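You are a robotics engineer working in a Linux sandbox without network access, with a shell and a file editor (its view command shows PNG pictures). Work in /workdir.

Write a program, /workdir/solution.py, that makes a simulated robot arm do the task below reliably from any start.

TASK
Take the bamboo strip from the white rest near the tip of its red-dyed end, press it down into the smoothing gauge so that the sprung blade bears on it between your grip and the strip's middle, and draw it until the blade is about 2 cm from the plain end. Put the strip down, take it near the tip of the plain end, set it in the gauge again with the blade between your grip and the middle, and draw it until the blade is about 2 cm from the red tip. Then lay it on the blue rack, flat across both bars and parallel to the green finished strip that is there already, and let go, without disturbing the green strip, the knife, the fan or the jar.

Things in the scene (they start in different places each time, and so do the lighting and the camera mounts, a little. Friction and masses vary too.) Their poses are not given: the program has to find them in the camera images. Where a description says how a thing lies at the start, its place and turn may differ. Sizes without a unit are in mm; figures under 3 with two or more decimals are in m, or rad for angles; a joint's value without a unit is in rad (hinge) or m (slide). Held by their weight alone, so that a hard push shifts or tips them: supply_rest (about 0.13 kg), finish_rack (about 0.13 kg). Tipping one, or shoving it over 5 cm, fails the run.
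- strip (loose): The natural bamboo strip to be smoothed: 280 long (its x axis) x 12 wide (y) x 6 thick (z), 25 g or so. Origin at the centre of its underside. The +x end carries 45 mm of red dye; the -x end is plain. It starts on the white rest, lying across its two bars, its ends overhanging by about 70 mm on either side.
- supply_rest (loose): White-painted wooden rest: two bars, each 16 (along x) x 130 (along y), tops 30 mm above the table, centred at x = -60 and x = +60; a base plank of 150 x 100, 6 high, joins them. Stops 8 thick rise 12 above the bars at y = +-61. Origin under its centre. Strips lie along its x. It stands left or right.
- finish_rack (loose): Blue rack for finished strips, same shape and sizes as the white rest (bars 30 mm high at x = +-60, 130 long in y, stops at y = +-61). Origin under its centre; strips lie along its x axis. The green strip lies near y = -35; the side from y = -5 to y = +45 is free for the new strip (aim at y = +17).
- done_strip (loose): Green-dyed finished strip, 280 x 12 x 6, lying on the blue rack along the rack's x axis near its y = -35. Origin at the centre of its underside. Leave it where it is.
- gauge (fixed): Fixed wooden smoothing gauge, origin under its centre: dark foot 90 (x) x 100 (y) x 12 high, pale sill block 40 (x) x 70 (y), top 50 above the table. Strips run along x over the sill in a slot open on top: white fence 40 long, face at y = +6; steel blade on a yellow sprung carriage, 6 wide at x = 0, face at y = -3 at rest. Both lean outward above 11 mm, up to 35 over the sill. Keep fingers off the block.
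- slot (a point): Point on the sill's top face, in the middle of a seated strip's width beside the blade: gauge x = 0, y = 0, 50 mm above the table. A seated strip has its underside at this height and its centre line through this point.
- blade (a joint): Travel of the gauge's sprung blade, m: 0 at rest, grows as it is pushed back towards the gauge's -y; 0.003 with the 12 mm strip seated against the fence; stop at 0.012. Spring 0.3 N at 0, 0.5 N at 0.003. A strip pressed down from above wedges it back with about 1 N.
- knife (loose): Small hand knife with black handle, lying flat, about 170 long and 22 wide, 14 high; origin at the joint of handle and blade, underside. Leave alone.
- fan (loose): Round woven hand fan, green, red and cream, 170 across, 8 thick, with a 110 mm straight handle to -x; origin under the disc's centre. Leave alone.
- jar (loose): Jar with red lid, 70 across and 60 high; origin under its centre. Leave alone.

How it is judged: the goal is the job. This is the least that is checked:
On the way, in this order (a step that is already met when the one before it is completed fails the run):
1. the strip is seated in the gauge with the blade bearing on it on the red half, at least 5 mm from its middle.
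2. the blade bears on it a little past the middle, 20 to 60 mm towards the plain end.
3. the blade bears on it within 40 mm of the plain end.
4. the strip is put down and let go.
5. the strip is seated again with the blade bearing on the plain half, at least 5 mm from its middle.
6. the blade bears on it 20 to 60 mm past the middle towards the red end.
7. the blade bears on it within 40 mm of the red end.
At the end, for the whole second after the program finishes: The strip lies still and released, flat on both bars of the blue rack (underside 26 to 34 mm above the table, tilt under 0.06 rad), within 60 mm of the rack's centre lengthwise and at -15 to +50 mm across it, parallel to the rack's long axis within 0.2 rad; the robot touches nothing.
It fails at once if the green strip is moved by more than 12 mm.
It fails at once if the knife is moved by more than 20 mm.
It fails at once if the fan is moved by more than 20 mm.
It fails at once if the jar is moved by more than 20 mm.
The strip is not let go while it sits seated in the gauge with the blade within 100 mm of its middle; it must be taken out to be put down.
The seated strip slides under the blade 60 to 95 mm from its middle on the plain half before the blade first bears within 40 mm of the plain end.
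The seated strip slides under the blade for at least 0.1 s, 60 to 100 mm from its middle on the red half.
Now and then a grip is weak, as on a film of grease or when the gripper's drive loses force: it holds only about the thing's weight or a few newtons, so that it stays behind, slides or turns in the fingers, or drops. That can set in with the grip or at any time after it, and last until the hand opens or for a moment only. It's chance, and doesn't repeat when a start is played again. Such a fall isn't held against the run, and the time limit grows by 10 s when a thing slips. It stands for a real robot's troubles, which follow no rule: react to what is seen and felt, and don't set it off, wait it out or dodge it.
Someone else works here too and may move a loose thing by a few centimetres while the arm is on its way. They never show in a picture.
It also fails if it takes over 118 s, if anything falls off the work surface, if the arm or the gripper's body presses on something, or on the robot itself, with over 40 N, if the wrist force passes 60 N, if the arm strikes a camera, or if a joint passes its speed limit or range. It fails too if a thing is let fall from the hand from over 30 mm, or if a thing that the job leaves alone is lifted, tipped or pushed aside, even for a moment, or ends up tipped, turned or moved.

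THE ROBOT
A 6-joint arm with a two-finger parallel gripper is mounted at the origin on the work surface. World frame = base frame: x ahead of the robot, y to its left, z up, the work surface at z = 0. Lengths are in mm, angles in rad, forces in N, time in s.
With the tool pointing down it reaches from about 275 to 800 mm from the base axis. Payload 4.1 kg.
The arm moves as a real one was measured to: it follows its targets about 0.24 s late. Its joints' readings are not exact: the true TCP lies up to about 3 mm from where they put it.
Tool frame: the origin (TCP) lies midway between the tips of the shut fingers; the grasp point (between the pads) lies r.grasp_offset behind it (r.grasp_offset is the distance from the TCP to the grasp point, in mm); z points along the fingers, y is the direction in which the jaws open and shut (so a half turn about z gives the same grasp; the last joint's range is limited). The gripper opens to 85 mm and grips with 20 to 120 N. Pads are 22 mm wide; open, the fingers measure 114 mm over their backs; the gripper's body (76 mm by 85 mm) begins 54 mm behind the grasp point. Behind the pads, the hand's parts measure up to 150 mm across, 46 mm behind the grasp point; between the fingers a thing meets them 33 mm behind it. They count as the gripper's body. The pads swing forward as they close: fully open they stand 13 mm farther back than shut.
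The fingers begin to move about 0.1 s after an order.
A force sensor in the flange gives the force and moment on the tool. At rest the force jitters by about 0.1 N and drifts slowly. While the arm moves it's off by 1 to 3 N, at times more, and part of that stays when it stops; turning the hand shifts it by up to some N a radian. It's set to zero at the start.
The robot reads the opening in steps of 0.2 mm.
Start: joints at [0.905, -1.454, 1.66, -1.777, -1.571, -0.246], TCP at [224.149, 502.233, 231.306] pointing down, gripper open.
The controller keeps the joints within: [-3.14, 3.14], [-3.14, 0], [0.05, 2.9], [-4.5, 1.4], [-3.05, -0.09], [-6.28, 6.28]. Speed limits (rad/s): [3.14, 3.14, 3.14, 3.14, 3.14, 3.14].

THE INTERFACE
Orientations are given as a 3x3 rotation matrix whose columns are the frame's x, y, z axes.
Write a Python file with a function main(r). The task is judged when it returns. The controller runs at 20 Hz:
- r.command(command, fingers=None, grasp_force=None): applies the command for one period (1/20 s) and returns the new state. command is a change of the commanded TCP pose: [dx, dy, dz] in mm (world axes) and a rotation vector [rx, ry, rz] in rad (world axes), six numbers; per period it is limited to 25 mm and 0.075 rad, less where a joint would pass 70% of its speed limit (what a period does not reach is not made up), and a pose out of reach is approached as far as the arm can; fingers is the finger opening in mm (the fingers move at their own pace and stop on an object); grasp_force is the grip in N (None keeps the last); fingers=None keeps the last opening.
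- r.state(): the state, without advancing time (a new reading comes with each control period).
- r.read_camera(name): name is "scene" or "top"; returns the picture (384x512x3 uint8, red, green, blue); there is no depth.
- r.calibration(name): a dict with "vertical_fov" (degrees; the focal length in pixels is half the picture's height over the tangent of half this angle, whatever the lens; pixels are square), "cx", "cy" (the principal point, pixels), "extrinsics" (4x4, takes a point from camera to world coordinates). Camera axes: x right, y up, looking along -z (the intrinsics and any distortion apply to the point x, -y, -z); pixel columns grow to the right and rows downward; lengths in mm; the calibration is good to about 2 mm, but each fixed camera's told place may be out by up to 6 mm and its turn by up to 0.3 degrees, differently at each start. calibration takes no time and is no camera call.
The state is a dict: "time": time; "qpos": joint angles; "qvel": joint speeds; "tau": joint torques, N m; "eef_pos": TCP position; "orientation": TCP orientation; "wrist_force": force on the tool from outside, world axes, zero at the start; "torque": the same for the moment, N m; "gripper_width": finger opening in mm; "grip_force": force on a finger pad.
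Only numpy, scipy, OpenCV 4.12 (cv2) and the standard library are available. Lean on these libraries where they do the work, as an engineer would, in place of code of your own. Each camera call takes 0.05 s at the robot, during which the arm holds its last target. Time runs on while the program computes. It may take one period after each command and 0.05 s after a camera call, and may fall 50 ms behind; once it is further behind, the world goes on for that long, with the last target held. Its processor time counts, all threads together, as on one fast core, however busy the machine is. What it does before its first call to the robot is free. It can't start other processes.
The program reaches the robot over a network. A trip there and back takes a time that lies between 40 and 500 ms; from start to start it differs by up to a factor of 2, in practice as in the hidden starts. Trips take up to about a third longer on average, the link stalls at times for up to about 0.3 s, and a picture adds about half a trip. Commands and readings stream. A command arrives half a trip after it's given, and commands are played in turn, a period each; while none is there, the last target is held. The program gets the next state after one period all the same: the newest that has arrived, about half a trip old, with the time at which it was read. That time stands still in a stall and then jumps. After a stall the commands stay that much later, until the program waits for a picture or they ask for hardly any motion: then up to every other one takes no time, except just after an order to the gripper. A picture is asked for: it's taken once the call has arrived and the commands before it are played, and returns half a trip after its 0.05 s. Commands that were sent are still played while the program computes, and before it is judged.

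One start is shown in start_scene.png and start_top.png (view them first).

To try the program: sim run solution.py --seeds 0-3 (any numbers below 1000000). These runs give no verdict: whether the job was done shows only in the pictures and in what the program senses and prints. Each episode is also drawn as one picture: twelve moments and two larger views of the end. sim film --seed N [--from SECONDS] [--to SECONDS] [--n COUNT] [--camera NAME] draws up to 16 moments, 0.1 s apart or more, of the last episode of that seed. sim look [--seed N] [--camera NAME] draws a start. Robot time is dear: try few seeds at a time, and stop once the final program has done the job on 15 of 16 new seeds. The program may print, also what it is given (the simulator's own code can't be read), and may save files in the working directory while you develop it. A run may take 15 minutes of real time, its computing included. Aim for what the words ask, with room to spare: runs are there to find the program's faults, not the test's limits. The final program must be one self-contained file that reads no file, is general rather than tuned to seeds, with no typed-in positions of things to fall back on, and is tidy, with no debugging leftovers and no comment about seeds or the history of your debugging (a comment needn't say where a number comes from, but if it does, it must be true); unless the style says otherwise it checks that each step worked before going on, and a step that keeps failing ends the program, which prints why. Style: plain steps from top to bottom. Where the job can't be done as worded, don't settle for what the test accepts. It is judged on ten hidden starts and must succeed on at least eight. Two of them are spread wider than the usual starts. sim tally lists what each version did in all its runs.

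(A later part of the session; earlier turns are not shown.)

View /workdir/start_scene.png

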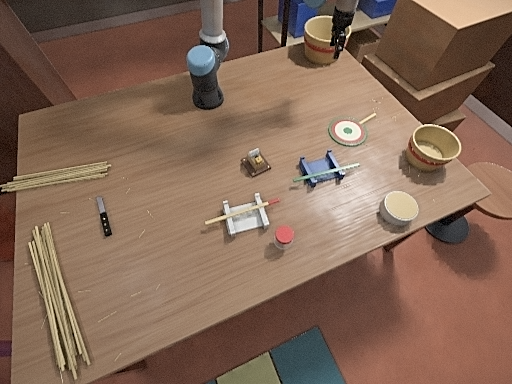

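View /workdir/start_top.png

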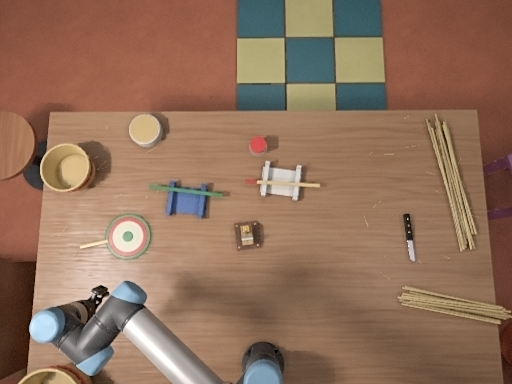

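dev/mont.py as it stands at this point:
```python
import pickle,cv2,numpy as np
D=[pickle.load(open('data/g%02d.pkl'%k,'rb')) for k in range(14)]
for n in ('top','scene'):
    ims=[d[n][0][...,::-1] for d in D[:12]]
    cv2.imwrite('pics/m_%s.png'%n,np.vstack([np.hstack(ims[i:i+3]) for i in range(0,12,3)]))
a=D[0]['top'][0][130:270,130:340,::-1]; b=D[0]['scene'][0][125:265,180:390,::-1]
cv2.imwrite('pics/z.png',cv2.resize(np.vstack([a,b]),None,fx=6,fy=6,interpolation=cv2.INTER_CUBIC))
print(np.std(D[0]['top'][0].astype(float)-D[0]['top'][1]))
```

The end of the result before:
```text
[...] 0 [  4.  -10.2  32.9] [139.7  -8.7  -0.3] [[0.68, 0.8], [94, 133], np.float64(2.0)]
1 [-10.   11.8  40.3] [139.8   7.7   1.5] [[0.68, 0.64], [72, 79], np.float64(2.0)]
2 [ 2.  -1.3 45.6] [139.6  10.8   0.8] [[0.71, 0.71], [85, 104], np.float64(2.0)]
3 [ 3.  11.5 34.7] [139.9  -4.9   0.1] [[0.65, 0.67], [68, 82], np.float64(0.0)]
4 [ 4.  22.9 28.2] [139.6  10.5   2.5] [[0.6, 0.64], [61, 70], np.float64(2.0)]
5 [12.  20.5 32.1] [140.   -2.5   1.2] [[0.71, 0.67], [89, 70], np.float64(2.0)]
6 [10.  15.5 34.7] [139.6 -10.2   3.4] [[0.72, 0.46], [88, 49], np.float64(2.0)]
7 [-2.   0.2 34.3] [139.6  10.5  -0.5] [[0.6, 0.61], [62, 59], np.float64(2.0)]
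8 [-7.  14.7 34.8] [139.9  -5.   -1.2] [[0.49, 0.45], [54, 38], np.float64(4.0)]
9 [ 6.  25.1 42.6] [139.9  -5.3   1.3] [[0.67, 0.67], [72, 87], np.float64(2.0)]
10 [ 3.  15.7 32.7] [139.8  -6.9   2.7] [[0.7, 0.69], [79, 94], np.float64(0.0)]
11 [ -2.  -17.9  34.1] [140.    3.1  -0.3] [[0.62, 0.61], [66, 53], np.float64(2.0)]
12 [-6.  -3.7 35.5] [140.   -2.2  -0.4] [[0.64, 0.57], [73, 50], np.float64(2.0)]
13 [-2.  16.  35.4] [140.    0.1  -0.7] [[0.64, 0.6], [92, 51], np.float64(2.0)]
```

```bash
cd /workdir; cat > dev/t7.py <<'E'
import pickle,numpy as np,itertools
np.set_printoptions(precision=1,suppress=True,linewidth=200)
d=pickle.load(open('data/e01.pkl','rb'))
for tag,p,s in d['log']:
    if 11.5<s['time']<13.2 or 58.2<s['time']<60.3: print(tag,'%.2f'%s['time'],s['eef_pos'][2].round(1),s['wrist_force'],(s['torque']*1000).round(),s['gripper_width'],round(s['grip_force'],1))
E
python3 dev/t7.py
```

```text
lift 12.01 27.1 [-1.1 -0.1  0.3] [-10.  61.  -8.] 9.222 78.2
lift 12.02 27.1 [-1.3  0.1  0.3] [-13.  61.  -5.] 9.222 78.2
lift 12.07 27.1 [-1.2 -0.   0.2] [-11.  73.  -1.] 9.222 78.2
lift 12.12 27.1 [-1.5  0.1  0.2] [-11.  64.  -8.] 9.222 78.2
lift 12.18 27.1 [-0.9  0.3  0.6] [-12.  62.  -1.] 9.222 78.2
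lift 12.24 27.1 [-1.1  0.   0.4] [-9. 58.  1.] 9.222 78.2
lift 12.31 27.2 [-0.6 -0.1 -0.1] [-41.  -3.  11.] 9.222 78.2
lift 12.36 27.4 [-0.6 -0.  -1. ] [ 2. -1. 13.] 9.222 78.2
lift 12.41 28.0 [-0.7 -0.6 -1.2] [39.  0.  9.] 9.222 78.2
lift 12.46 29.3 [-0.9 -0.3 -1.9] [35. -6.  6.] 9.222 78.2
lift 12.50 30.8 [-0.7  0.  -1.7] [27. -4.  2.] 9.222 78.2
lift 12.55 33.3 [-1.   0.1 -1.7] [36. -4. 10.] 9.222 78.2
lift 12.61 37.0 [-0.2  0.  -2.6] [10. -5.  2.] 9.222 78.2
lift 12.66 40.7 [-0.8 -0.6 -1.7] [13. -1.  2.] 9.222 78.2
lift 12.71 44.9 [-0.6 -0.1 -1.8] [16. -2. -0.] 9.222 78.2
lift 12.73 47.1 [-0.6 -0.2 -1.8] [24. -3.  8.] 9.222 78.2
lift 12.75 48.7 [-0.4 -0.7 -1.7] [31. -6.  3.] 9.222 78.2
lift 12.80 53.5 [-0.9 -0.2 -1.1] [33. -5.  6.] 9.222 78.2
lift 12.89 62.9 [-0.2 -0.1 -2.5] [21. -2. 10.] 9.222 78.2
lift 12.93 67.3 [ 0.2  0.6 -2. ] [25. -5.  2.] 9.222 78.2
lift 12.99 73.3 [-0.7  0.4 -1.6] [26.  1.  7.] 9.222 78.2
lift 13.05 79.0 [-0.5  0.3 -1.5] [31.  0. 12.] 9.222 78.2
lift 13.10 83.5 [-0.6 -0.1 -1.2] [26. -4.  6.] 9.222 78.2
lift 13.16 88.2 [-0.6  0.  -1.5] [20. -5. -1.] 9.222 78.2
down 58.22 27.2 [-0.6 -0.2  0.1] [-11.  -7.  -2.] 40.02 0.0
down 58.27 27.1 [-0.5 -0.5  0.1] [-11.  -8.   2.] 40.02 0.0
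down 58.30 27.1 [-0.3 -0.1 -0.1] [-9. -8.  4.] 40.02 0.0
down 58.35 27.1 [-0.4 -0.2 -0.2] [-10.  -0.  -3.] 34.104 0.0
down 58.42 27.0 [-0.4 -0.1 -0.3] [-17.  -4.   4.] 24.186 0.0
down 58.44 27.0 [-0.2 -0.1  0.1] [-5. -0.  1.] 20.532 0.0
down 58.48 27.0 [-0.4 -0.3 -0.4] [-13.  -6.   7.] 14.267999999999999 0.0
down 58.55 27.1 [-0.3 -0.1  0.8] [72. 22. 13.] 9.222 78.1
down 58.55 27.1 [-0.3 -0.1  0.8] [72. 22. 13.] 9.222 78.1
down 58.64 27.1 [-0.7  0.   0.7] [61. 26. 10.] 9.222 78.2
down 58.71 27.1 [-0.9 -0.1  0.4] [62. 26.  4.] 9.222 78.2
down 58.76 27.1 [-0.8 -0.1  0.6] [54. 20. 10.] 9.222 78.2
down 58.80 27.1 [-0.7  0.3  0.8] [65. 21. 13.] 9.222 78.2
down 58.85 27.1 [-0.9 -0.1  0.8] [61. 20. 11.] 9.222 78.2
down 58.90 27.1 [-1.1  0.1  1. ] [65. 18. 14.] 9.222 78.2
down 58.94 27.1 [-0.8 -0.2  0.7] [60. 23.  9.] 9.222 78.2
lift 58.99 27.1 [-0.8  0.1  0.6] [53. 21.  4.] 9.222 78.2
lift 59.07 27.1 [-0.6  0.2  0.8] [63. 27. 11.] 9.222 78.2
lift 59.10 27.1 [-0.7  0.2  0.6] [62. 23. 10.] 9.222 78.2
lift 59.15 27.1 [-0.6  0.4  0.7] [62. 31.  9.] 9.222 78.2
lift 59.20 27.1 [-0.8  0.2  0.4] [58. 26. 11.] 9.222 78.2
lift 59.26 27.1 [-0.4  0.   1. ] [64. 28. 13.] 9.222 78.2
lift 59.31 27.1 [-0.7 -0.1  0.6] [40. 12.  2.] 9.222 78.2
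lift 59.37 27.2 [-0.5 -0.5  0.2] [ -5. -42.  -0.] 9.222 78.2
lift 59.40 27.5 [-0.7 -0.4 -0.8] [-23. -12.  -7.] 9.222 78.2
lift 59.45 28.2 [-0.5 -0.8 -0.7] [-53.  -4.   2.] 9.222 78.1
lift 59.52 30.1 [-0.6 -0.7 -1.2] [-57.  -0.  -4.] 9.222 78.2
lift 59.57 32.4 [-0.6 -0.2 -1.2] [-48.   1.  -0.] 9.222 78.2
lift 59.62 35.3 [-0.4  0.5 -0.9] [-45.  -3.  -2.] 9.222 78.2
lift 59.67 38.8 [ 0.   0.5 -1.1] [-63. -40. -14.] 9.222 78.0
lift 59.71 42.2 [-0.6  0.2 -0.9] [-50. -12.   2.] 9.222 76.8
lift 59.75 45.8 [-0.7  0.6 -1.8] [-22.   2.   7.] 11.136 25.8
lift 59.80 50.3 [-0.6  0.  -2.1] [-35.   2.   8.] 10.44 36.7
lift 59.85 54.9 [-1.  -0.9 -1.2] [-52.  11.   4.] 9.048 78.2
lift 59.92 61.5 [ 0.   0.4 -1. ] [-49.  -3.  -6.] 9.048 78.2
lift 59.97 66.7 [ 0.2  0.6 -1.2] [-50.  -1.  -7.] 9.048 78.2
lift 60.02 71.8 [-0.9 -0.1 -1. ] [-57.  -2.   8.] 9.048 78.2
lift 60.06 75.9 [-0.6 -0.2 -1.5] [-74.   7.   2.] 9.048 78.2
lift 60.11 80.7 [-0.5  0.4 -1.4] [-47.  -3.   9.] 9.048 78.2
lift 60.16 85.0 [-0.2  0.8 -0.9] [-49.  -2.   9.] 9.048 78.2
lift 60.20 88.2 [-0.7 -0.  -1. ] [-54.  -3.   3.] 9.048 78.2
lift 60.25 91.5 [-0.9  0.6 -2. ] [-53.   5.  -2.] 9.048 78.2
```

```bash
cd /workdir; cat > solution.py <<'E'
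"""Smooth a bamboo strip in the gauge from both ends, then lay it on the blue rack.

Lengths are in mm, angles in rad, forces in N and moments in N mm. All poses are kept in the frame in
which the top camera sees the table; the hand's place in that frame is corrected from the held strip.
"""
from collections import namedtuple
from itertools import product

import cv2
import numpy as np
from scipy.optimize import least_squares
from scipy.spatial.transform import Rotation

cv2.setNumThreads(1)

PERIOD = 0.05
UP = np.array([0.0, 0.0, 1.0])
RED, PLAIN = 1, -1          # the strip's ends, as signs along its axis
ON_TABLE, ON_BARS, ON_SILL = 3, 33, 53  # heights of the strip's centre line
GRIP_DEPTH = 5.7            # fingertips below the strip's centre line: low enough to grip, high enough to pass over the racks
GRIP_FORCE = 110
RELEASE_OPENING = 28
CARRY_HEIGHT = 102
FIRST_LEVER = 72            # from grip to blade as the strip is seated
LAST_BLADE = -120           # blade's last place on the strip, from its middle towards the gripped end
TRIES = 4


class StepFailed(Exception):
    """A step did not work, but may be tried again."""


class GiveUp(Exception):
    """The job cannot go on."""


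# ---------------------------------------------------------------- geometry

Strip = namedtuple("Strip", "mid axis")  # centre, and unit vector towards the red end
Box = namedtuple("Box", "corners colour")


def unit(v):
    return v / np.linalg.norm(v)


def heading(v):
    return np.arctan2(v[1], v[0])


def frame(yaw, pitch=0.0):
    """Rotation matrix of a frame that is turned by yaw and then dips its x axis by pitch."""
    cy, sy, cp, sp = np.cos(yaw), np.sin(yaw), np.cos(pitch), np.sin(pitch)
    return np.array([[cy * cp, -sy, cy * sp], [sy * cp, cy, sy * sp], [-sp, 0, cp]])


def to_world(pose, points):
    """Points of a thing that stands on the table at pose = (x, y, yaw)."""
    return np.asarray(points, float) @ frame(pose[2]).T + [pose[0], pose[1], 0]


def to_local(pose, points):
    return (points - np.array([pose[0], pose[1], 0])) @ frame(pose[2])


def box(xs, ys, zs, colour, lean=0):
    return Box(np.array([[x, y + lean * (z == zs[1]), z] for z in zs for y in ys for x in xs], float), colour)


def rest_boxes(colour):
    return ([box((-75, 75), (-50, 50), (0, 6), colour)]
            + [box((x - 8, x + 8), (-65, 65), (6, 30), colour) for x in (-60, 60)]
            + [box((x - 8, x + 8), (y - 4, y + 4), (30, 42), colour) for x in (-60, 60) for y in (-61, 61)])


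WOOD = (160, 120, 90)
MODELS = {
    "rest": rest_boxes((210, 205, 200)),
    "rack": rest_boxes((65, 85, 145)) + [box((-140, 140), (-41, -29), (30, 36), (85, 135, 85))],
    "gauge": [box((-45, 45), (-50, 50), (0, 12), (85, 58, 48)),
              box((-20, 20), (-35, 35), (12, 50), (185, 155, 115)),
              box((-20, 20), (6, 12), (50, 61), (190, 185, 175)),
              box((-20, 20), (6, 12), (61, 85), (200, 195, 185), lean=7),
              box((-13, 13), (-33, -9), (50, 60), (200, 165, 70)),
              box((-3, 3), (-10, -3), (50, 61), (80, 70, 55)),
              box((-3, 3), (-10, -3), (61, 85), (110, 100, 80), lean=-7)]
             + [box((x - 3, x + 3), (y - 3, y + 3), (12, 13.5), (190, 155, 110)) for x in (-35, 35) for y in (-40, 40)],
    "jar": [box((-35, 35), (-35, 35), (0, 60), None)],
}


# ---------------------------------------------------------------- cameras

class Camera:
    def __init__(self, calibration):
        extrinsics = np.array(calibration["extrinsics"], float)
        self.rot, self.pos = extrinsics[:3, :3], extrinsics[:3, 3]
        self.centre = np.array([calibration["cx"], calibration["cy"]])
        self.focal = 192 / np.tan(np.radians(calibration["vertical_fov"]) / 2)
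        self.picture = self.tint = None

    def show(self, picture):
        """Keep a new picture and its tint, which shadows hardly change: wood and white 0, bamboo 0.15,
        green above 0.4, red and blue below -0.3."""
        self.picture = picture.astype(np.float32)
        light = cv2.GaussianBlur(cv2.cvtColor(self.picture, cv2.COLOR_RGB2GRAY), (0, 0), 1.2)
        self.tint = self.picture @ np.float32([-1, 2, -1]) / (light + 15)

    def project(self, points):
        local = (points - self.pos) @ self.rot
        return self.centre + self.focal * local[..., :2] * [1, -1] / -local[..., 2:]

    def at_height(self, pixel, z):
        u, v = (pixel - self.centre) / self.focal
        ray = self.rot @ [u, -v, -1]
        return self.pos + ray * (z - self.pos[2]) / ray[2]

    def tint_at(self, grid):
        return cv2.remap(self.tint, self.project(grid).astype(np.float32), None, cv2.INTER_LINEAR,
                         borderMode=cv2.BORDER_REPLICATE)

    def window(self, points, border):
        """Corner and size of the pixel rectangle around some points, and the picture inside it."""
        pixels = self.project(points)
        corner = np.floor(pixels.min(0)).astype(int) - border
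        size = np.ceil(pixels.max(0)).astype(int) + border + 1 - corner
        return corner, size, cv2.getRectSubPix(self.picture, size.tolist(), (corner + (size - 1) / 2).tolist())


WORK_AREA = np.array([[200.0, -600.0], [900.0, 600.0]])


def plan_view(camera, z):
    """The work area's tint on a 4 mm grid at one height, and that grid."""
    xs, ys = (np.arange(low, high, 4) for low, high in WORK_AREA.T)
    grid = np.stack(np.meshgrid(xs, ys, [z], indexing="ij"), -1)[:, :, 0]
    return camera.tint_at(grid), grid


# ---------------------------------------------------------------- seeing the gauge, the rest, the rack and the jar

FACES = [(4, 5, 7, 6), (0, 1, 5, 4), (3, 2, 6, 7), (2, 0, 4, 6), (1, 3, 7, 5)]
FINE = 5  # models are drawn this many times finer than the camera's pixels


def corners_of(model, pose):
    return to_world(pose, [b.corners for b in model])


def face_colours(model):
    return np.float32([np.multiply(b.colour, shade) for b in model for shade in (1, 0.8, 0.8, 0.8, 0.8)])


def draw_faces(camera, model, pose, corner, size):
    """Fine picture of a window in which 0 is the background and the model's faces count from 1."""
    labels = np.zeros(size[::-1] * FINE, np.uint8)
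    points = corners_of(model, pose)
    pixels = np.round(((camera.project(points) - corner + 0.5) * FINE - 0.5) * 16).astype(np.int32)
    quads = points[:, FACES]
    normals = np.cross(quads[:, :, 1] - quads[:, :, 0], quads[:, :, 3] - quads[:, :, 0])
    facing = np.sum(normals * (camera.pos - quads[:, :, 0]), -1) > 0
    for i in np.lexsort((-np.linalg.norm(points.mean(1) - camera.pos, axis=1), points[:, 0, 2])):
        for j in np.flatnonzero(facing[i]):
            cv2.fillConvexPoly(labels, pixels[i, FACES[j], :], int(1 + 5 * i + j), shift=4)
    return labels


def paint(labels, palette):
    coarse = cv2.resize(np.take(palette, labels, 0), None, fx=1 / FINE, fy=1 / FINE, interpolation=cv2.INTER_AREA)
    return cv2.GaussianBlur(coarse, (0, 0), 0.7)


def tones(picture):
    red, green, blue = cv2.split(np.log(picture + 10))
    return cv2.merge([green, 3 * (red - green), 3 * (green - blue)])


def match_model(camera, model, centre, spread, yaws):
    """Score and rough pose of the best match of a model that stands within `spread` of `centre`."""
    around = np.array(list(product((-1, 1), (-1, 1), (0,)))) * [*spread, 0]
    templates = []
    outline = np.vstack([corners_of(model, (*centre, yaw)).reshape(-1, 3) for yaw in yaws])
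    origin, _, scene = camera.window((outline + around[:, None]).reshape(-1, 3), 5)
    scene, palette = tones(scene), np.float32([WOOD, *face_colours(model)])
    for yaw in yaws:
        corner, size, _ = camera.window(corners_of(model, (*centre, yaw)).reshape(-1, 3), 4)
        template = tones(paint(draw_faces(camera, model, (*centre, yaw), corner, size), palette))
        _, score, _, where = cv2.minMaxLoc(cv2.matchTemplate(scene, template, cv2.TM_CCOEFF_NORMED))
        place = camera.at_height(camera.project(np.r_[centre, 20]) + origin + where - corner, 20)
        templates.append((score, np.r_[place[:2], yaw]))
    return max(templates, key=lambda t: t[0])


def fit_model(camera, model, pose):
    """Refine a pose by Gauss-Newton steps, estimating each face's colour and the background on the way."""
    corner, size, seen = camera.window(corners_of(model, pose).reshape(-1, 3), 7)
    seen = cv2.GaussianBlur(seen, (0, 0), 0.6)
    count = 1 + 5 * len(model)
    rows, columns = np.indices(size[::-1] * FINE) // FINE
    bins = (rows * size[0] + columns) * count
    weight = np.ones((size.prod(), 1), np.float32)
    steps = np.array([1.5, 1.5, 0.03])
    for _ in range(10):
        shares = np.bincount((bins + draw_faces(camera, model, pose, corner, size)).ravel(), minlength=size.prod() * count)
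        shares = cv2.GaussianBlur(np.float32(shares / FINE**2).reshape(size[1], size[0], count), (0, 0), 0.7)
        free = np.float32(shares[..., :1] > 0.95)
        background = cv2.GaussianBlur(seen * free, (0, 0), 2) / (cv2.GaussianBlur(free, (0, 0), 2)[..., None] + 1e-6)
        faces = shares[..., 1:].reshape(-1, count - 1)
        own = (seen - shares[..., :1] * background).reshape(-1, 3)
        colours = np.linalg.solve((faces * weight).T @ faces + 0.02 * np.eye(count - 1),
                                  (faces * weight).T @ own + 0.02 * face_colours(model))
        error = own - faces @ colours
        weight = np.float32(1 / (1 + np.sum(error**2, 1, keepdims=True) / 25**2))
        palette = np.float32(np.vstack([[0, 0, 0, 1], np.pad(colours, ((0, 0), (0, 1)))]))
        slopes = []
        for step in np.diag(steps):
            ahead, behind = (paint(draw_faces(camera, model, p, corner, size), palette) for p in (pose + step, pose - step))
            change = (ahead - behind) / 2
            slopes.append((change[..., :3] + change[..., 3:] * background).reshape(-1, 3) * np.sqrt(weight))
        move = np.linalg.lstsq(np.reshape(slopes, (3, -1)).T, (error * np.sqrt(weight)).ravel(), rcond=None)[0]
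        pose = pose + steps * np.clip(1.3 * move, -2, 2)
        if np.abs(move).max() < 0.05:
            break
    return pose


def find_jar(camera):
    """Pose of the one round red patch as wide as the jar's lid, or None if it is hidden."""
    tint, grid = plan_view(camera, 60)
    pixels = camera.project(grid).astype(np.float32)
    colour = cv2.remap(camera.picture, pixels, None, cv2.INTER_LINEAR)
    red = np.uint8((tint < -0.25) & (colour[..., 0] > colour[..., 2]))
    depth = cv2.distanceTransform(red, cv2.DIST_L2, 5)
    _, radius, _, (j, i) = cv2.minMaxLoc(depth)
    return np.r_[grid[i, j, :2], 0] if radius * 4 > 24 else None


# ---------------------------------------------------------------- seeing the strip

STATIONS = np.arange(-140, 141, 2.0)
DYED = STATIONS > 95
PATTERN = np.float32(np.stack([~DYED, DYED], -1)[:, None])
FLANK = 14  # the background is read this far to either side of the strip's centre line
GREEN_TINT = 0.33


def ridges(camera, strip, along, reach):
    """Straighten the picture along a strip. Returns the direction across it, the tints, and how much each
    place up to `reach` to either side looks like plain bamboo and like red dye."""
    side = unit(np.cross(strip.axis, camera.pos - strip.mid))
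    across = np.arange(-reach - FLANK, reach + FLANK + 1.0)
    band = cv2.blur(camera.tint_at(strip.mid + along[:, None, None] * strip.axis + across[:, None] * side), (3, 3))
    core = band[:, FLANK:-FLANK]
    left, right = core - band[:, :-2 * FLANK], core - band[:, 2 * FLANK:]
    not_green = cv2.dilate(band, np.ones((9, 15)))[:, FLANK:-FLANK] < GREEN_TINT
    plain = np.clip(np.minimum(left, right) / 0.07, 0, 1) * not_green
    red = np.clip(-np.maximum(left, right) / 0.15, 0, 1)
    return side, band, np.float32(np.dstack([plain, red]))


def trace_strip(camera, guess, reach):
    """Points of the strip's centre line in one picture: the direction across, places along, offsets across."""
    along = np.arange(-140 - reach, 141 + reach, 2.0)
    side, _, ridge = ridges(camera, guess, along, reach)
    lines = []
    for slope in np.arange(-reach, reach + 1, 3) / 140:
        shear = np.array([[1, 2 * slope, along[0] * slope], [0, 1, 0]])
        straight = cv2.warpAffine(ridge, shear, ridge.shape[1::-1], flags=cv2.INTER_LINEAR | cv2.WARP_INVERSE_MAP)
        _, score, _, (j, i) = cv2.minMaxLoc(cv2.matchTemplate(cv2.blur(straight, (5, 1)), PATTERN, cv2.TM_CCORR))
        lines.append((score / len(STATIONS), slope, along[i] + 140, j - reach))
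    score, slope, shift, offset = max(lines)
    offset += slope * shift
    line = Strip(guess.mid + shift * guess.axis + offset * side, unit(guess.axis + slope * side))
    _, band, ridge = ridges(camera, line, STATIONS, 0)
    profile = (band - np.linspace(band[:, 0], band[:, -1], band.shape[1], axis=1)) * np.where(DYED, -1, 1)[:, None]
    height = profile.max(1)
    peak = np.clip(profile - 0.4 * height[:, None], 0, None)
    offsets = offset + slope * STATIONS + peak @ np.arange(-FLANK, FLANK + 1) / (peak.sum(1) + 1e-6)
    clean = ((ridge * PATTERN).sum((1, 2)) > 0.6) & (abs(band[:, 0] - band[:, -1]) < 0.5 * height) & (score > 0.22)
    return side, (STATIONS + shift)[clean], offsets[clean]


def locate_strip(cameras, guess, reach, slack):
    """Triangulate the strip within `reach` of a guess. `slack` says how far it may well be off sideways and in
    height, which decides where only one camera sees it. Returns the strip and the shares of its plain and red
    parts that were seen."""
    sideways = unit(np.cross(UP, guess.axis))
    basis = np.array([sideways, np.cross(guess.axis, sideways)])
    strip = guess
    for reach in (reach, 9):
        rows, offsets = [], []
        for camera in cameras:
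            side, along, offset = trace_strip(camera, strip, reach)
            rows.append(np.outer(np.ones_like(along), np.tile(basis @ side, 2)) * np.c_[0 * along + 1, 0 * along + 1, along / 140, along / 140])
            offsets.append(offset)
        rows, offsets = np.vstack(rows + [np.diag(4 / np.tile(slack, 2))]), np.concatenate(offsets + [np.zeros(4)])
        start = np.linalg.lstsq(rows, offsets, rcond=None)[0]
        fix = least_squares(lambda x: rows @ x - offsets, start, lambda x: rows.copy(), loss="soft_l1").x
        strip = Strip(strip.mid + fix[:2] @ basis, unit(strip.axis + fix[2:] @ basis / 140))
        shifts = np.arange(-reach - 20, reach + 21, 2.0)
        along = np.arange(-140 + shifts[0], 141 + shifts[-1], 2.0)
        score = sum(cv2.matchTemplate(ridges(c, strip, along, 0)[2], PATTERN, cv2.TM_CCORR).ravel() for c in cameras)
        strip = Strip(strip.mid + shifts[score > score.max() - 0.5].mean() * strip.axis, strip.axis)
    seen = np.max([ridges(camera, strip, STATIONS, 2)[2] for camera in cameras], axis=(0, 2))
    return strip, seen[~DYED, 0].mean(), seen[DYED, 1].mean()


def spot_strip(camera):
    """Rough place of the strip, wherever it lies in the work area."""
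    tint, grid = plan_view(camera, 25)
    disc = cv2.getStructuringElement(cv2.MORPH_ELLIPSE, (9, 9))
    not_green = cv2.dilate(tint, disc) < GREEN_TINT
    plain = np.clip(cv2.morphologyEx(tint, cv2.MORPH_TOPHAT, disc) / 0.08, 0, 1) * not_green
    red = np.clip(cv2.morphologyEx(tint, cv2.MORPH_BLACKHAT, disc) / 0.2, 0, 1) * not_green
    rows, columns = np.nonzero(red > 0.6)
    axes = np.array([frame(yaw)[:, 0] for yaw in np.arange(0, 2 * np.pi, 0.04)])
    score = 0
    for layer, distances in ((plain, np.arange(-250, -30, 10)), (red, (-12, -6, 0, 6, 12))):
        for distance in distances:
            maps = [np.float32(index[:, None] + axes[:, k] * distance / 4) for k, index in ((1, columns), (0, rows))]
            score = score + cv2.remap(layer, *maps, cv2.INTER_LINEAR)
    i, j = np.unravel_index(np.argmax(score), score.shape)
    return Strip(grid[rows[i], columns[i]] - 117 * axes[j], axes[j])


def level_at(strip, z):
    return Strip(np.r_[strip.mid[:2], z], unit(strip.axis * [1, 1, 0]))


# ---------------------------------------------------------------- the arm

class Arm:
    """Moves the hand. Its pose is (x, y, z, yaw, pitch); the jaws close along that frame's y axis."""

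    def __init__(self, robot):
        self.robot = robot
        self.state = robot.state()
        self.pose = np.r_[self.state["eef_pos"], heading(self.state["orientation"][:, 0]), 0]
        self.home = self.pose.copy()
        self.shift = np.zeros(3)  # the robot's own coordinates minus the cameras'
        self.opening = 85

    @property
    def rotation(self):
        return frame(*self.pose[3:])

    @property
    def holding(self):
        return self.opening == 0 and self.state["gripper_width"] > 1.5

    @property
    def firm(self):
        return self.holding and self.state["grip_force"] > 0.7 * GRIP_FORCE

    def step(self, pose):
        turn = Rotation.from_matrix(frame(*pose[3:]) @ self.rotation.T).as_rotvec()
        self.state = self.robot.command(np.r_[pose[:3] - self.pose[:3], turn], self.opening, GRIP_FORCE)
        self.pose = np.array(pose)

    def wait(self, seconds):
        for _ in range(round(seconds / PERIOD)):
            self.step(self.pose)

    def nearest(self, yaw, cycle=2 * np.pi):
        """The equivalent yaw that takes the least turning within the last joint's range."""
        return min((y for y in yaw + cycle * np.arange(-4, 5) if abs(y) < 4.8), key=lambda y: abs(y - self.pose[3]))

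    def move(self, goal, speed=300, carrying=False):
        """Move smoothly in a straight line. When carrying, stop as soon as the grip gives way."""
        start, change = self.pose, goal - self.pose
        distance = np.linalg.norm(change[:3])
        seconds = max(1.5 * distance / speed, np.sqrt(distance / 200), 1.2 * np.linalg.norm(change[3:]), 0.2)
        for u in np.linspace(0, 1, int(seconds / PERIOD) + 2)[1:]:
            self.step(start + change * u * u * (3 - 2 * u))
            if carrying and not self.firm:
                raise StepFailed("the grip gave way")

    def move_to_height(self, z, speed=200, carrying=False):
        self.move(at_height(self.pose, z), speed, carrying)

    def set_fingers(self, opening):
        """Open or close, and wait until the fingers have moved and come to rest."""
        self.opening = opening
        widths = [self.state["gripper_width"]]
        for _ in range(50):
            self.step(self.pose)
            widths.append(self.state["gripper_width"])
            if abs(widths[-1] - opening) < 1 or (widths[-1] < 13 and opening == 0 and np.ptp(widths[-5:]) < 0.3):
                break

    def reshift(self, error):
        """The cameras see the hand `error` away from where it was thought to be."""
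        self.pose[:3] += error
        self.shift -= error


def at_height(pose, z):
    return np.r_[pose[:2], z, pose[3:]]


# ---------------------------------------------------------------- the cell: what is where

class Cell:
    def __init__(self, robot):
        self.robot = robot
        self.top, self.scene = Camera(robot.calibration("top")), Camera(robot.calibration("scene"))
        self.cameras = (self.top, self.scene)
        self.arm = Arm(robot)
        self.poses = {}    # of the things that stand on the table
        self.lying = None  # where the strip was last seen or left
        self.held = None   # the strip in the hand's frame

    def look(self):
        arm = self.arm
        arm.wait(0.3)
        self.scene.show(self.robot.read_camera("scene"))
        self.top.show(self.robot.read_camera("top"))
        arm.state = self.robot.state()
        reached = arm.state["eef_pos"] - arm.shift
        if np.linalg.norm(reached - arm.pose[:3]) > 6 and np.abs(arm.state["qvel"]).max() < 0.005:
            arm.pose[:3] = reached
        jar = find_jar(self.top)
        if jar is not None:
            self.poses["jar"] = jar

    def survey(self):
        """Find everything in both pictures and bring the scene camera into line with the top one."""
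        self.look()
        differences = []
        for name in ("gauge", "rest", "rack"):
            score, pose = match_model(self.top, MODELS[name], WORK_AREA.mean(0), (280, 420), np.arange(0, 2 * np.pi, np.pi / 12))
            if score < 0.4:
                raise GiveUp(f"the {name} is not to be seen")
            found = []
            for camera in self.cameras:
                pose = match_model(camera, MODELS[name], pose[:2], (25, 25), pose[2] + np.array([-0.1, 0, 0.1]))[1]
                pose = fit_model(camera, MODELS[name], pose)
                found.append(pose)
            self.poses[name] = found[0]
            differences.append(np.r_[found[0][:2] - found[1][:2], 0])
        difference = np.median(differences, 0)
        self.scene.pos += difference
        self.arm.reshift(difference / 2)  # the truth is most likely midway between the two cameras

    def refind(self, name):
        """Measure the rest or the rack again, in the picture that shows it best; it may have been moved."""
        pose = self.poses[name]
        yaws = pose[2] + np.arange(-3, 4) * 0.12
        matches = [(*match_model(camera, MODELS[name], pose[:2], (70, 70), yaws), camera) for camera in self.cameras]
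        score, pose, camera = max(matches, key=lambda m: m[0])
        if score > 0.5:
            self.poses[name] = fit_model(camera, MODELS[name], pose)

    def find_lying(self):
        """Find the released strip: near its last place, or else anywhere, with the arm out of the way."""
        if self.lying is not None:
            strip, plain, red = locate_strip(self.cameras, self.lying, 60, (40, 8))
        if self.lying is None or plain < 0.6 or red < 0.5:
            if np.linalg.norm(self.arm.pose[:3] - self.arm.home[:3]) > 30:
                self.arm.move(np.r_[self.arm.home[:3], self.arm.pose[3], 0], 500)
                self.look()
            strip, plain, red = locate_strip(self.cameras, spot_strip(self.top), 60, (40, 25))
            if plain < 0.45 or red < 0.3:
                self.lying = None
                raise StepFailed("the strip is not to be seen")
        for z in (ON_TABLE, ON_BARS):
            if abs(strip.mid[2] - z) < 8 and abs(strip.axis[2]) < 0.05:
                strip = level_at(strip, z)
        self.lying = strip
        return strip

    def lies_on(self, name, strip):
        """Whether the strip lies flat across both bars of the rest or the rack."""
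        x, y, z = to_local(self.poses[name], strip.mid)
        return z == ON_BARS and abs(x) < 50 and abs(y) < 55 and abs(np.sin(heading(strip.axis) - self.poses[name][2])) < 0.5

    def strip_at(self, hand):
        rotation = frame(*hand[3:])
        return Strip(hand[:3] + rotation @ self.held.mid, rotation @ self.held.axis)

    def hand_for(self, strip):
        """The hand's pose that puts the held strip, level, at the given place."""
        pitch = np.arctan(self.held.axis[2] / self.held.axis[0])
        yaw = self.arm.nearest(heading(strip.axis) - heading(frame(0, pitch) @ self.held.axis))
        return np.r_[strip.mid - frame(yaw, pitch) @ self.held.mid, yaw, pitch]

    @property
    def grip(self):
        """Place of the grip along the strip, from its middle towards red."""
        return -self.held.mid @ self.held.axis

    def measure_held(self):
        """Update the strip's pose in the hand from the pictures. Returns whether it has stayed as it was."""
        arm = self.arm
        if not arm.holding:
            raise StepFailed("the strip is not in the hand")
        expected, grip = self.strip_at(arm.pose), self.grip
        pivot = expected.mid + grip * expected.axis
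        for droop in (0, 0.25, 0.5, -0.25, 0.8):
            axis = frame(heading(expected.axis), -np.arcsin(expected.axis[2]) - droop * np.sign(grip))[:, 0]
            strip, plain, _ = locate_strip(self.cameras, Strip(pivot - grip * axis, axis), 36, (4, 40))
            now = (pivot - strip.mid) @ strip.axis
            error = strip.mid + now * strip.axis - pivot
            jaws = arm.rotation[:, 1]
            if plain > 0.5 and np.linalg.norm(error) < 20 and abs(strip.axis @ jaws) < 0.06:
                break
        else:
            raise StepFailed("the strip is not to be seen in the hand")
        arm.reshift(jaws * (error @ jaws))
        seen = Strip((strip.mid - arm.pose[:3]) @ arm.rotation, strip.axis @ arm.rotation)
        stayed = abs(seen.axis[2] - self.held.axis[2]) < 0.04 and abs(error[2]) < 8 and abs(now - grip) < 12
        if stayed:  # heights are known better from the way the strip was picked up
            seen.mid[2], seen.axis[2] = self.held.mid[2], self.held.axis[2]
        self.held = Strip(seen.mid, unit(seen.axis))
        return stayed

    def check_held(self):
        if not (self.measure_held() and self.arm.firm):
            raise StepFailed("the strip has slipped in the fingers")

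    def gaps(self, points, names):
        """Level distance from each point to each box of the named things, and the heights of those boxes."""
        distances, tops = [], []
        for name in names:
            if name in self.poses:
                corners = np.array([b.corners for b in MODELS[name]])
                low, high = corners.min(1), corners.max(1)
                local = to_local(self.poses[name], points)[:, None, :2]
                outside = np.maximum(low[:, :2] - local, local - high[:, :2])
                distances.append(np.linalg.norm(np.maximum(outside, 0), axis=2) + np.minimum(outside.max(2), 0))
                tops.append(high[:, 2])
        return np.hstack(distances), np.concatenate(tops)

    def room(self, points, headroom, names=MODELS):
        """Least level distance, up to 15, from the points to anything that comes within `headroom` below them."""
        distances, tops = self.gaps(points, names)
        return distances[tops > points[:, 2:] - headroom].min(initial=15)

    def hand_room(self, hand, opening):
        jaw = opening / 2
        layers = ((0, 11, jaw + 15), (30, 15, jaw + 28), (45, 20, 65), (70, 38, 75))  # height, half length, half width
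        points = [[x, y, z] for z, length, width in layers for x in (-length, 0, length) for y in np.linspace(-width, width, 11)]
        out_of_reach = max(0, np.hypot(*hand[:2]) - 800, 285 - np.hypot(*hand[:2]))
        return self.room(hand[:3] + points @ frame(*hand[3:]).T, 3.5) - out_of_reach / 4

    def strip_room(self, strip, names=MODELS):
        side = np.cross(UP, strip.axis)
        points = np.vstack([strip.mid - 3 * UP + STATIONS[::4, None] * strip.axis + y * side for y in (-6, 6)])
        return self.room(points, -1, names)


# ---------------------------------------------------------------- picking up and putting down

def plan_grasp(cell, strip, places):
    """The hand's pose and opening with most room around the fingers, earlier places along the strip preferred."""
    yaw = cell.arm.nearest(heading(strip.axis), np.pi)
    pitch = -np.arcsin(strip.axis[2]) * np.sign(frame(yaw)[:, 0] @ strip.axis)
    options = []
    for (rank, place), opening in product(enumerate(places), (44, 34)):
        hand = np.r_[strip.mid + place * strip.axis - GRIP_DEPTH * frame(yaw, pitch)[:, 2], yaw, pitch]
        hand[2] = max(hand[2], 1 + 11 * abs(np.sin(pitch)))
        room = cell.hand_room(hand, opening)
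        options.append((room - 0.5 * rank + 0.6 * (opening - 44), room, hand, opening))
    _, room, hand, opening = max(options, key=lambda o: o[0])
    if room < 0:
        raise StepFailed("there is no room for the fingers")
    return hand, opening


def pick_up(cell, places):
    """Grip the strip at one of the places along it and lift it to carrying height."""
    arm = cell.arm
    for _ in range(TRIES):
        before = cell.lying
        hand, arm.opening = plan_grasp(cell, before, places)
        above = at_height(hand, max(CARRY_HEIGHT, hand[2] + 40))
        arm.move(above + np.r_[-40 * unit(hand[:2]), 20, 0, 0], 500)  # drawn back, so that the cameras see the strip
        cell.look()
        strip = cell.find_lying()
        if np.linalg.norm(strip.mid - before.mid) > 8:
            cell.refind("rest")
            cell.refind("rack")
        if np.linalg.norm(arm.pose[:2] - plan_grasp(cell, strip, places)[0][:2]) < 110:
            break
    else:
        raise StepFailed("the strip does not stay in one place")
    hand, arm.opening = plan_grasp(cell, strip, places)
    arm.move(at_height(hand, above[2] - 10))
    arm.move(at_height(hand, max(hand[2], 6)), 120)
    arm.move(hand, 8)
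    arm.set_fingers(0)
    cell.held = Strip((strip.mid - hand[:3]) @ arm.rotation, strip.axis @ arm.rotation)
    try:
        arm.move_to_height(hand[2] + 18, 60, carrying=True)
        cell.look()
        cell.check_held()
    except StepFailed:
        arm.wait(0.6)
        if arm.holding:
            arm.move_to_height(min(arm.pose[2], hand[2] + 9))
        let_go(cell)
        raise
    arm.move_to_height(above[2], carrying=True)


def let_go(cell):
    cell.arm.wait(0.25)
    cell.arm.set_fingers(RELEASE_OPENING)
    cell.arm.move_to_height(max(CARRY_HEIGHT + 10, cell.arm.pose[2]))
    cell.held = None


def plan_laying(cell, name, across):
    """The place on the rest or the rack with most room, and on the rest with room to grip either end afterwards."""
    pose = cell.poses[name]
    options = []
    for turn, x, y in product((0, np.pi), (0, -15, 15, -30, 30), across):
        strip = Strip(to_world(pose, [x, y, ON_BARS + 1]), frame(pose[2] + turn)[:, 0])
        hand = cell.hand_for(strip)
        room = min(cell.hand_room(hand, RELEASE_OPENING), cell.strip_room(strip))
        next_grip = np.r_[strip.mid + 120 * PLAIN * strip.axis - GRIP_DEPTH * UP, hand[3], 0]
        merit = min(room, cell.hand_room(next_grip, 44)) if name == "rest" else room
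        options.append((merit - 0.06 * abs(x) - 0.06 * abs(y - across[0]) - 2 * abs(hand[3] - cell.arm.pose[3]), room, strip))
    _, room, strip = max(options, key=lambda o: o[0])
    if room < 0:
        raise StepFailed(f"there is no room on the {name}")
    return strip


def lay_on(cell, name):
    """Carry the strip to the rest or the rack, lay it across the bars and let go."""
    arm = cell.arm
    across = {"rest": (0, -15, 15, -30, 30), "rack": (18, 26, 34, 10)}[name]
    strip = plan_laying(cell, name, across)
    arm.move(cell.hand_for(level_at(strip, CARRY_HEIGHT + GRIP_DEPTH)), carrying=True)
    cell.look()
    if not cell.measure_held():
        raise StepFailed("the strip has slipped in the fingers")
    cell.refind(name)
    strip = plan_laying(cell, name, across)
    hand = cell.hand_for(strip)
    arm.move(at_height(hand, arm.pose[2]), carrying=True)
    arm.move(hand, 100)
    cell.lying = level_at(strip, ON_BARS)
    let_go(cell)


def resting_place(cell, strip):
    """How the strip would come to lie on whatever is under it."""
    along = np.arange(-140, 141, 10.0)
    distances, tops = cell.gaps(strip.mid + along[:, None] * strip.axis, MODELS)
    ground = np.where(distances < 2, tops, 0).max(1)
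    back, front = np.meshgrid(np.flatnonzero(along < 0), np.flatnonzero(along > 0))
    slopes = ((ground[front] - ground[back]) / (along[front] - along[back])).ravel()
    heights = ground[back].ravel() - slopes * along[back].ravel()
    best = np.argmax(heights)
    return Strip(np.r_[strip.mid[:2], heights[best] + 3], unit(strip.axis + slopes[best] * UP))


def set_down_nearby(cell):
    """Lower a weakly held strip at the nearest place that keeps it off the green strip and the jar, and let go."""
    arm = cell.arm
    now = level_at(cell.strip_at(arm.pose), ON_TABLE)
    options = []
    for dx, dy in product(range(-150, 151, 25), repeat=2):
        moved = Strip(now.mid + [dx, dy, 0], now.axis)
        strip = resting_place(cell, moved)
        hand = np.r_[arm.pose[:2] + [dx, dy], max(strip.mid[2] + cell.grip * strip.axis[2], ON_TABLE) + 7, arm.pose[3], 0]
        room = min(cell.hand_room(hand, RELEASE_OPENING), cell.strip_room(moved, ["jar"]),
                   cell.strip_room(level_at(moved, ON_BARS), ["rack"]))
        in_gauge = np.linalg.norm(moved.mid[:2] - cell.poses["gauge"][:2]) < 105 and strip.mid[2] > 25
        options.append((15 * min(room, 10) - np.hypot(dx, dy) - 300 * in_gauge, hand, strip))
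    _, hand, cell.lying = max(options, key=lambda o: o[0])
    arm.move(at_height(hand, max(hand[2], arm.pose[2])), 120)
    arm.move(hand, 80)
    let_go(cell)


def recover(cell):
    """After a failed step: a strip that is firmly held again goes back on the rest, a weakly held one is set down
    nearby. Ends with the hand open and raised, and the strip found."""
    arm = cell.arm
    if cell.held is not None:
        try:
            cell.look()
            cell.measure_held()
            if not arm.firm or abs(cell.held.axis[2]) > 0.6:
                raise StepFailed("the grip is too poor to carry the strip")
            arm.move_to_height(max(CARRY_HEIGHT, arm.pose[2]), carrying=True)
            arm.move(np.r_[arm.pose[:4], cell.hand_for(cell.strip_at(arm.pose))[4]], carrying=True)
            cell.look()
            cell.check_held()
            lay_on(cell, "rest")
        except StepFailed as reason:
            print(f"  {reason}")
            if arm.holding:
                set_down_nearby(cell)
            else:
                cell.lying = resting_place(cell, level_at(cell.strip_at(arm.pose), ON_TABLE))
                let_go(cell)
    cell.look()
    cell.find_lying()


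ANYWHERE = (0, -20, 20, -40, 40, -60, 60, -80, 80, -100, 100, -120, 120)


def take_by_end(cell, end):
    """Pick the strip up from the rest near one tip, fetching it back to the rest first if it has fallen."""
    if not cell.lies_on("rest", cell.lying):
        cell.refind("rest")
    if not cell.lies_on("rest", cell.lying):
        pick_up(cell, ANYWHERE)
        lay_on(cell, "rest")
    pick_up(cell, end * np.array([120, 114, 125, 108]))


# ---------------------------------------------------------------- working the gauge

FLANGE_HEIGHT = 235  # force sensor above the strip
SIDE_FORCE = -0.6    # wanted net force towards the fence: the fence pushes back a little harder than the blade
PRESS_MOMENT = 380   # wanted moment from the sill's support and the drag
GAIN = 0.8           # per second; low, because readings and commands are late


class Pass:
    """One pass of the strip through the gauge, drawn in the direction `out`."""

    def __init__(self, cell, end):
        self.cell, self.arm, self.end = cell, cell.arm, end
        gauge = cell.poses["gauge"]
        self.slot = to_world(gauge, [0, 0, ON_SILL])
        lengthwise, self.to_fence, _ = frame(gauge[2]).T
        self.out = max((lengthwise, -lengthwise), key=self.merit)
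        self.sense = np.cross(self.out, self.to_fence)[2]
        self.unloaded = None

    def strip(self, out, lever):
        """The seated strip with the blade `lever` from the grip."""
        return Strip(self.slot + (lever - abs(self.cell.grip)) * out, self.end * out)

    def merit(self, out):
        strips = [self.strip(out, lever) for lever in np.linspace(FIRST_LEVER, 245, 8)]
        hands = [self.cell.hand_for(strip) for strip in strips]
        room = min(*(self.cell.hand_room(hand, 12) for hand in hands), *(self.cell.strip_room(s, ["jar"]) for s in strips))
        return room - 2 * abs(hands[0][3] - self.arm.pose[3])

    @property
    def lever(self):
        return (self.arm.pose[:3] - self.slot) @ self.out

    def feel(self):
        """Side force on the strip and moment about the gauge's cross axis, from the wrist's moments."""
        if not self.arm.holding:
            raise StepFailed("the strip has slipped out of the fingers")
        moment = 1000 * (self.arm.state["torque"] - self.unloaded)
        side = self.sense * (FLANGE_HEIGHT * moment @ self.out - self.lever * moment[2]) / (FLANGE_HEIGHT**2 + self.lever**2)
        return side, moment @ np.cross(UP, self.out)

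    def corrections(self, side, press):
        """Speeds towards the fence and down that bring the contact forces to their wanted values."""
        flex = (self.lever / 70) ** 2  # the grip yields like a hinge spring
        side_stiffness = 1 / (0.08 + 0.14 * flex)
        press_stiffness = (self.lever + 50) / (0.05 + 0.2 * flex)
        return (np.clip(GAIN * (side - SIDE_FORCE) / side_stiffness, -4, 4),
                np.clip(GAIN * (PRESS_MOMENT - press) / press_stiffness, -4, 4))

    def seat(self):
        """Press the strip down into the slot, then feel for the fence and the sill while it starts to slide."""
        cell, arm = self.cell, self.arm
        arm.move(at_height(cell.hand_for(self.strip(self.out, FIRST_LEVER)), CARRY_HEIGHT - 5), carrying=True)
        cell.look()
        cell.check_held()
        self.unloaded = arm.state["torque"]
        hand = cell.hand_for(self.strip(self.out, FIRST_LEVER)) + np.r_[UP - self.to_fence, 0, 0]
        arm.move(at_height(hand, arm.pose[2] - 5), carrying=True)
        arm.move(hand, 35)
        arm.wait(0.3)
        at_fence = on_sill = False
        for _ in range(round(6 / PERIOD)):
            side, press = self.feel()
            at_fence |= side < 0
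            on_sill |= press > 0.7 * PRESS_MOMENT
            if at_fence and on_sill:
                return
            sideways, down = self.corrections(side, press)
            velocity = 4 * self.out + (sideways if at_fence else 0.9) * self.to_fence - (down if on_sill else 0.9) * UP
            arm.step(arm.pose + np.r_[velocity * PERIOD, 0, 0])
        raise StepFailed("the strip does not seat against fence and sill")

    def draw(self):
        """Draw the strip along the gauge, turning the hand a little to keep it against fence and sill."""
        cell, arm = self.cell, self.arm
        length = abs(cell.grip) - LAST_BLADE - self.lever
        speeds = np.minimum(1, 4 * np.sin(np.linspace(0, np.pi, round(4 / PERIOD) + 2)[1:-1]) ** 2)
        start, felt = arm.pose[3:], []
        for advance in length * speeds / speeds.sum():
            felt.append(self.feel())
            sideways, down = self.corrections(*felt[-1])
            turn = -np.array([self.sense * sideways, down * np.sign(arm.rotation[:, 0] @ self.out)]) * PERIOD / self.lever
            arm.step(np.r_[arm.pose[:3] + advance * self.out, np.clip(arm.pose[3:] + turn, start - 0.05, start + 0.05)])
        cell.look()
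        cell.measure_held()
        strip = cell.strip_at(arm.pose)
        to_tip = 140 + (self.slot - strip.mid) @ self.out
        side, press = np.transpose(felt)
        touching = np.mean((side < 0.3) & (press > 130))
        print(f"  blade {to_tip:.0f} mm from the tip, fence and sill felt over {touching:.0%} of the draw")
        if touching < 0.7 or not 8 < to_tip < 32:
            raise StepFailed("the draw was not clean")


def smooth_from(cell, end):
    take_by_end(cell, end)
    work = Pass(cell, end)
    work.seat()
    work.draw()


def put_back(cell):
    if cell.held is not None:
        cell.arm.move_to_height(CARRY_HEIGHT, 120, carrying=True)
        lay_on(cell, "rest")


def put_on_rack(cell):
    if cell.held is None:
        pick_up(cell, ANYWHERE)
    cell.arm.move_to_height(CARRY_HEIGHT, 120, carrying=True)
    lay_on(cell, "rack")
    cell.look()
    strip, rack = cell.find_lying(), cell.poses["rack"]
    x, y, z = to_local(rack, strip.mid)
    skew = np.arcsin(np.sin(heading(strip.axis) - rack[2]))
    print(f"  on the rack at x = {x:.0f}, y = {y:.0f}, skew {skew:.2f}")
    if not (cell.lies_on("rack", strip) and -5 < y < 45 and abs(skew) < 0.12):
        raise StepFailed("the strip does not lie properly on the rack")


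# ---------------------------------------------------------------- the job

def attempt(cell, title, step, *arguments):
    """Do a step, recovering and trying again if it fails."""
    for number in range(TRIES):
        print(f"{cell.arm.state['time']:5.1f} s: {title}")
        try:
            if number:
                recover(cell)
            return step(*arguments)
        except StepFailed as failure:
            reason = failure
            print(f"  failed: {reason}")
    raise GiveUp(f"could not {title}: {reason}")


def main(r):
    cell = Cell(r)
    try:
        cell.survey()
        attempt(cell, "find the strip", cell.find_lying)
        attempt(cell, "smooth it, held by the red end", smooth_from, cell, RED)
        attempt(cell, "put it down", put_back, cell)
        attempt(cell, "smooth it, held by the plain end", smooth_from, cell, PLAIN)
        attempt(cell, "lay it on the rack", put_on_rack, cell)
        print(f"{cell.arm.state['time']:5.1f} s: done")
    except GiveUp as reason:
        print(f"Stopped: {reason}")
E
cat > dev/t8.py <<'E'
import sys;sys.path.insert(0,'.')
from solution import *
import solution as S
import pickle,time
np.set_printoptions(precision=2,suppress=True,linewidth=200)
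st=pickle.load(open('data/e01.pkl','rb'))['pic'][0][2]
class Fake:
    def __init__(s,d):s.d=d
    def calibration(s,n):return s.d[n+'_cal']
    def state(s):return st
    def command(s,*a):return st
    def read_camera(s,n):return s.d[n][0]
of=S.fit_model;om=S.match_model
for k in range(14):
    L=[];M=[]
    S.fit_model=lambda *a:(L.append(of(*a)),L[-1])[1]
    S.match_model=lambda *a:(M.append(om(*a)),M[-1])[1]
    c=Cell(Fake(pickle.load(open('data/g%02d.pkl'%k,'rb'))));t=time.time();c.survey();t1=time.time()
    raw=locate_strip(c.cameras,spot_strip(c.top),60,(40,25));t2=time.time()
    s=c.find_lying();h,o=plan_grasp(c,s,np.array([120,114,125,108]))
    print(k,np.array([m[0] for m in M]),*(L[i+1]-L[i] for i in(0,2,4)),'%.1f %.2f'%(t1-t,t2-t1))
    print('    z %.1f %.3f seen %.2f %.2f'%(raw[0].mid[2],raw[0].axis[2],raw[1],raw[2]),c.lies_on('rest',s),c.poses.get('jar'),c.poses['rack'],o,round(c.hand_room(h,o),1))
E
OMP_NUM_THREADS=1 python3 dev/t8.py
```

```text
0 [0.61 0.62 0.54 0.84 0.9  0.82 0.93 0.94 0.89] [  7.05 -11.04  -0.  ] [  8.52 -10.76   0.  ] [  8.14 -11.23  -0.  ] 1.4 0.42
    z 34.3 0.001 seen 0.85 1.00 True [788.  36.   0.] [683.03 198.65   1.6 ] 44 15.0
1 [0.6  0.61 0.6  0.86 0.86 0.8  0.91 0.92 0.89] [-12.56  -1.3   -0.02] [-11.48  -3.37   0.  ] [-9.39  1.63 -0.01] 1.6 0.35
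    z 32.2 0.020 seen 0.72 0.99 True [768.  40.   0.] [608.86 214.94   1.37] 44 15.0
2 [0.63 0.65 0.55 0.86 0.86 0.76 0.85 0.91 0.86] [-7.57  2.28 -0.  ] [-7.21  0.55  0.01] [-7.23  2.91 -0.  ] 1.1 0.26
    z 34.3 -0.003 seen 0.79 0.98 True [796.  -8.   0.] [510.12 227.13   1.44] 44 15.0
3 [0.66 0.66 0.53 0.84 0.88 0.8  0.92 0.92 0.87] [ 0.97  2.39 -0.  ] [1.68 5.61 0.01] [2.38 3.49 0.  ] 1.0 0.24
    z 35.4 0.002 seen 0.72 0.99 True [740.   8.   0.] [574.93 222.63   1.56] 44 15.0
4 [0.68 0.69 0.6  0.81 0.85 0.76 0.92 0.92 0.84] [-2.01 -0.84 -0.02] [ 3.12 -1.35  0.02] [1.34 1.99 0.01] 1.1 0.25
    z 33.0 0.016 seen 0.68 0.99 True [784.  32.   0.] [667.75  53.23   1.57] 44 15.0
5 [0.56 0.61 0.5  0.8  0.8  0.7  0.9  0.94 0.92] [-1.23 -3.47  0.  ] [ 1.28 -3.35  0.01] [ 3.43 -6.48  0.01] 1.3 0.25
    z 34.0 0.011 seen 0.75 0.96 True [772.  28.   0.] [ 590.4  -209.77    1.47] 44 15.0
6 [0.63 0.63 0.43 0.83 0.84 0.56 0.86 0.93 0.91] [ 2.57  3.09 -0.02] [ 4.38  4.2  -0.01] [ 6.38  1.41 -0.  ] 1.1 0.24
    z 37.8 0.019 seen 0.77 0.97 True [768.  36.   0.] [ 634.98 -255.7     1.71] 44 15.0
7 [0.6  0.63 0.55 0.8  0.87 0.75 0.88 0.93 0.85] [-3.16  4.17  0.01] [-2.23  3.26 -0.  ] [-1.22  5.92 -0.02] 1.1 0.35
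    z 36.4 -0.003 seen 0.63 0.96 True [772.   8.   0.] [602.3  264.07   1.49] 44 15.0
Traceback (most recent call last):
  File "/workdir/dev/t8.py", line 20, in <module>
    s=c.find_lying();h,o=plan_grasp(c,s,np.array([120,114,125,108]))
  File "/workdir/solution.py", line 465, in find_lying
    raise StepFailed("the strip is not to be seen")
solution.StepFailed: the strip is not to be seen
```

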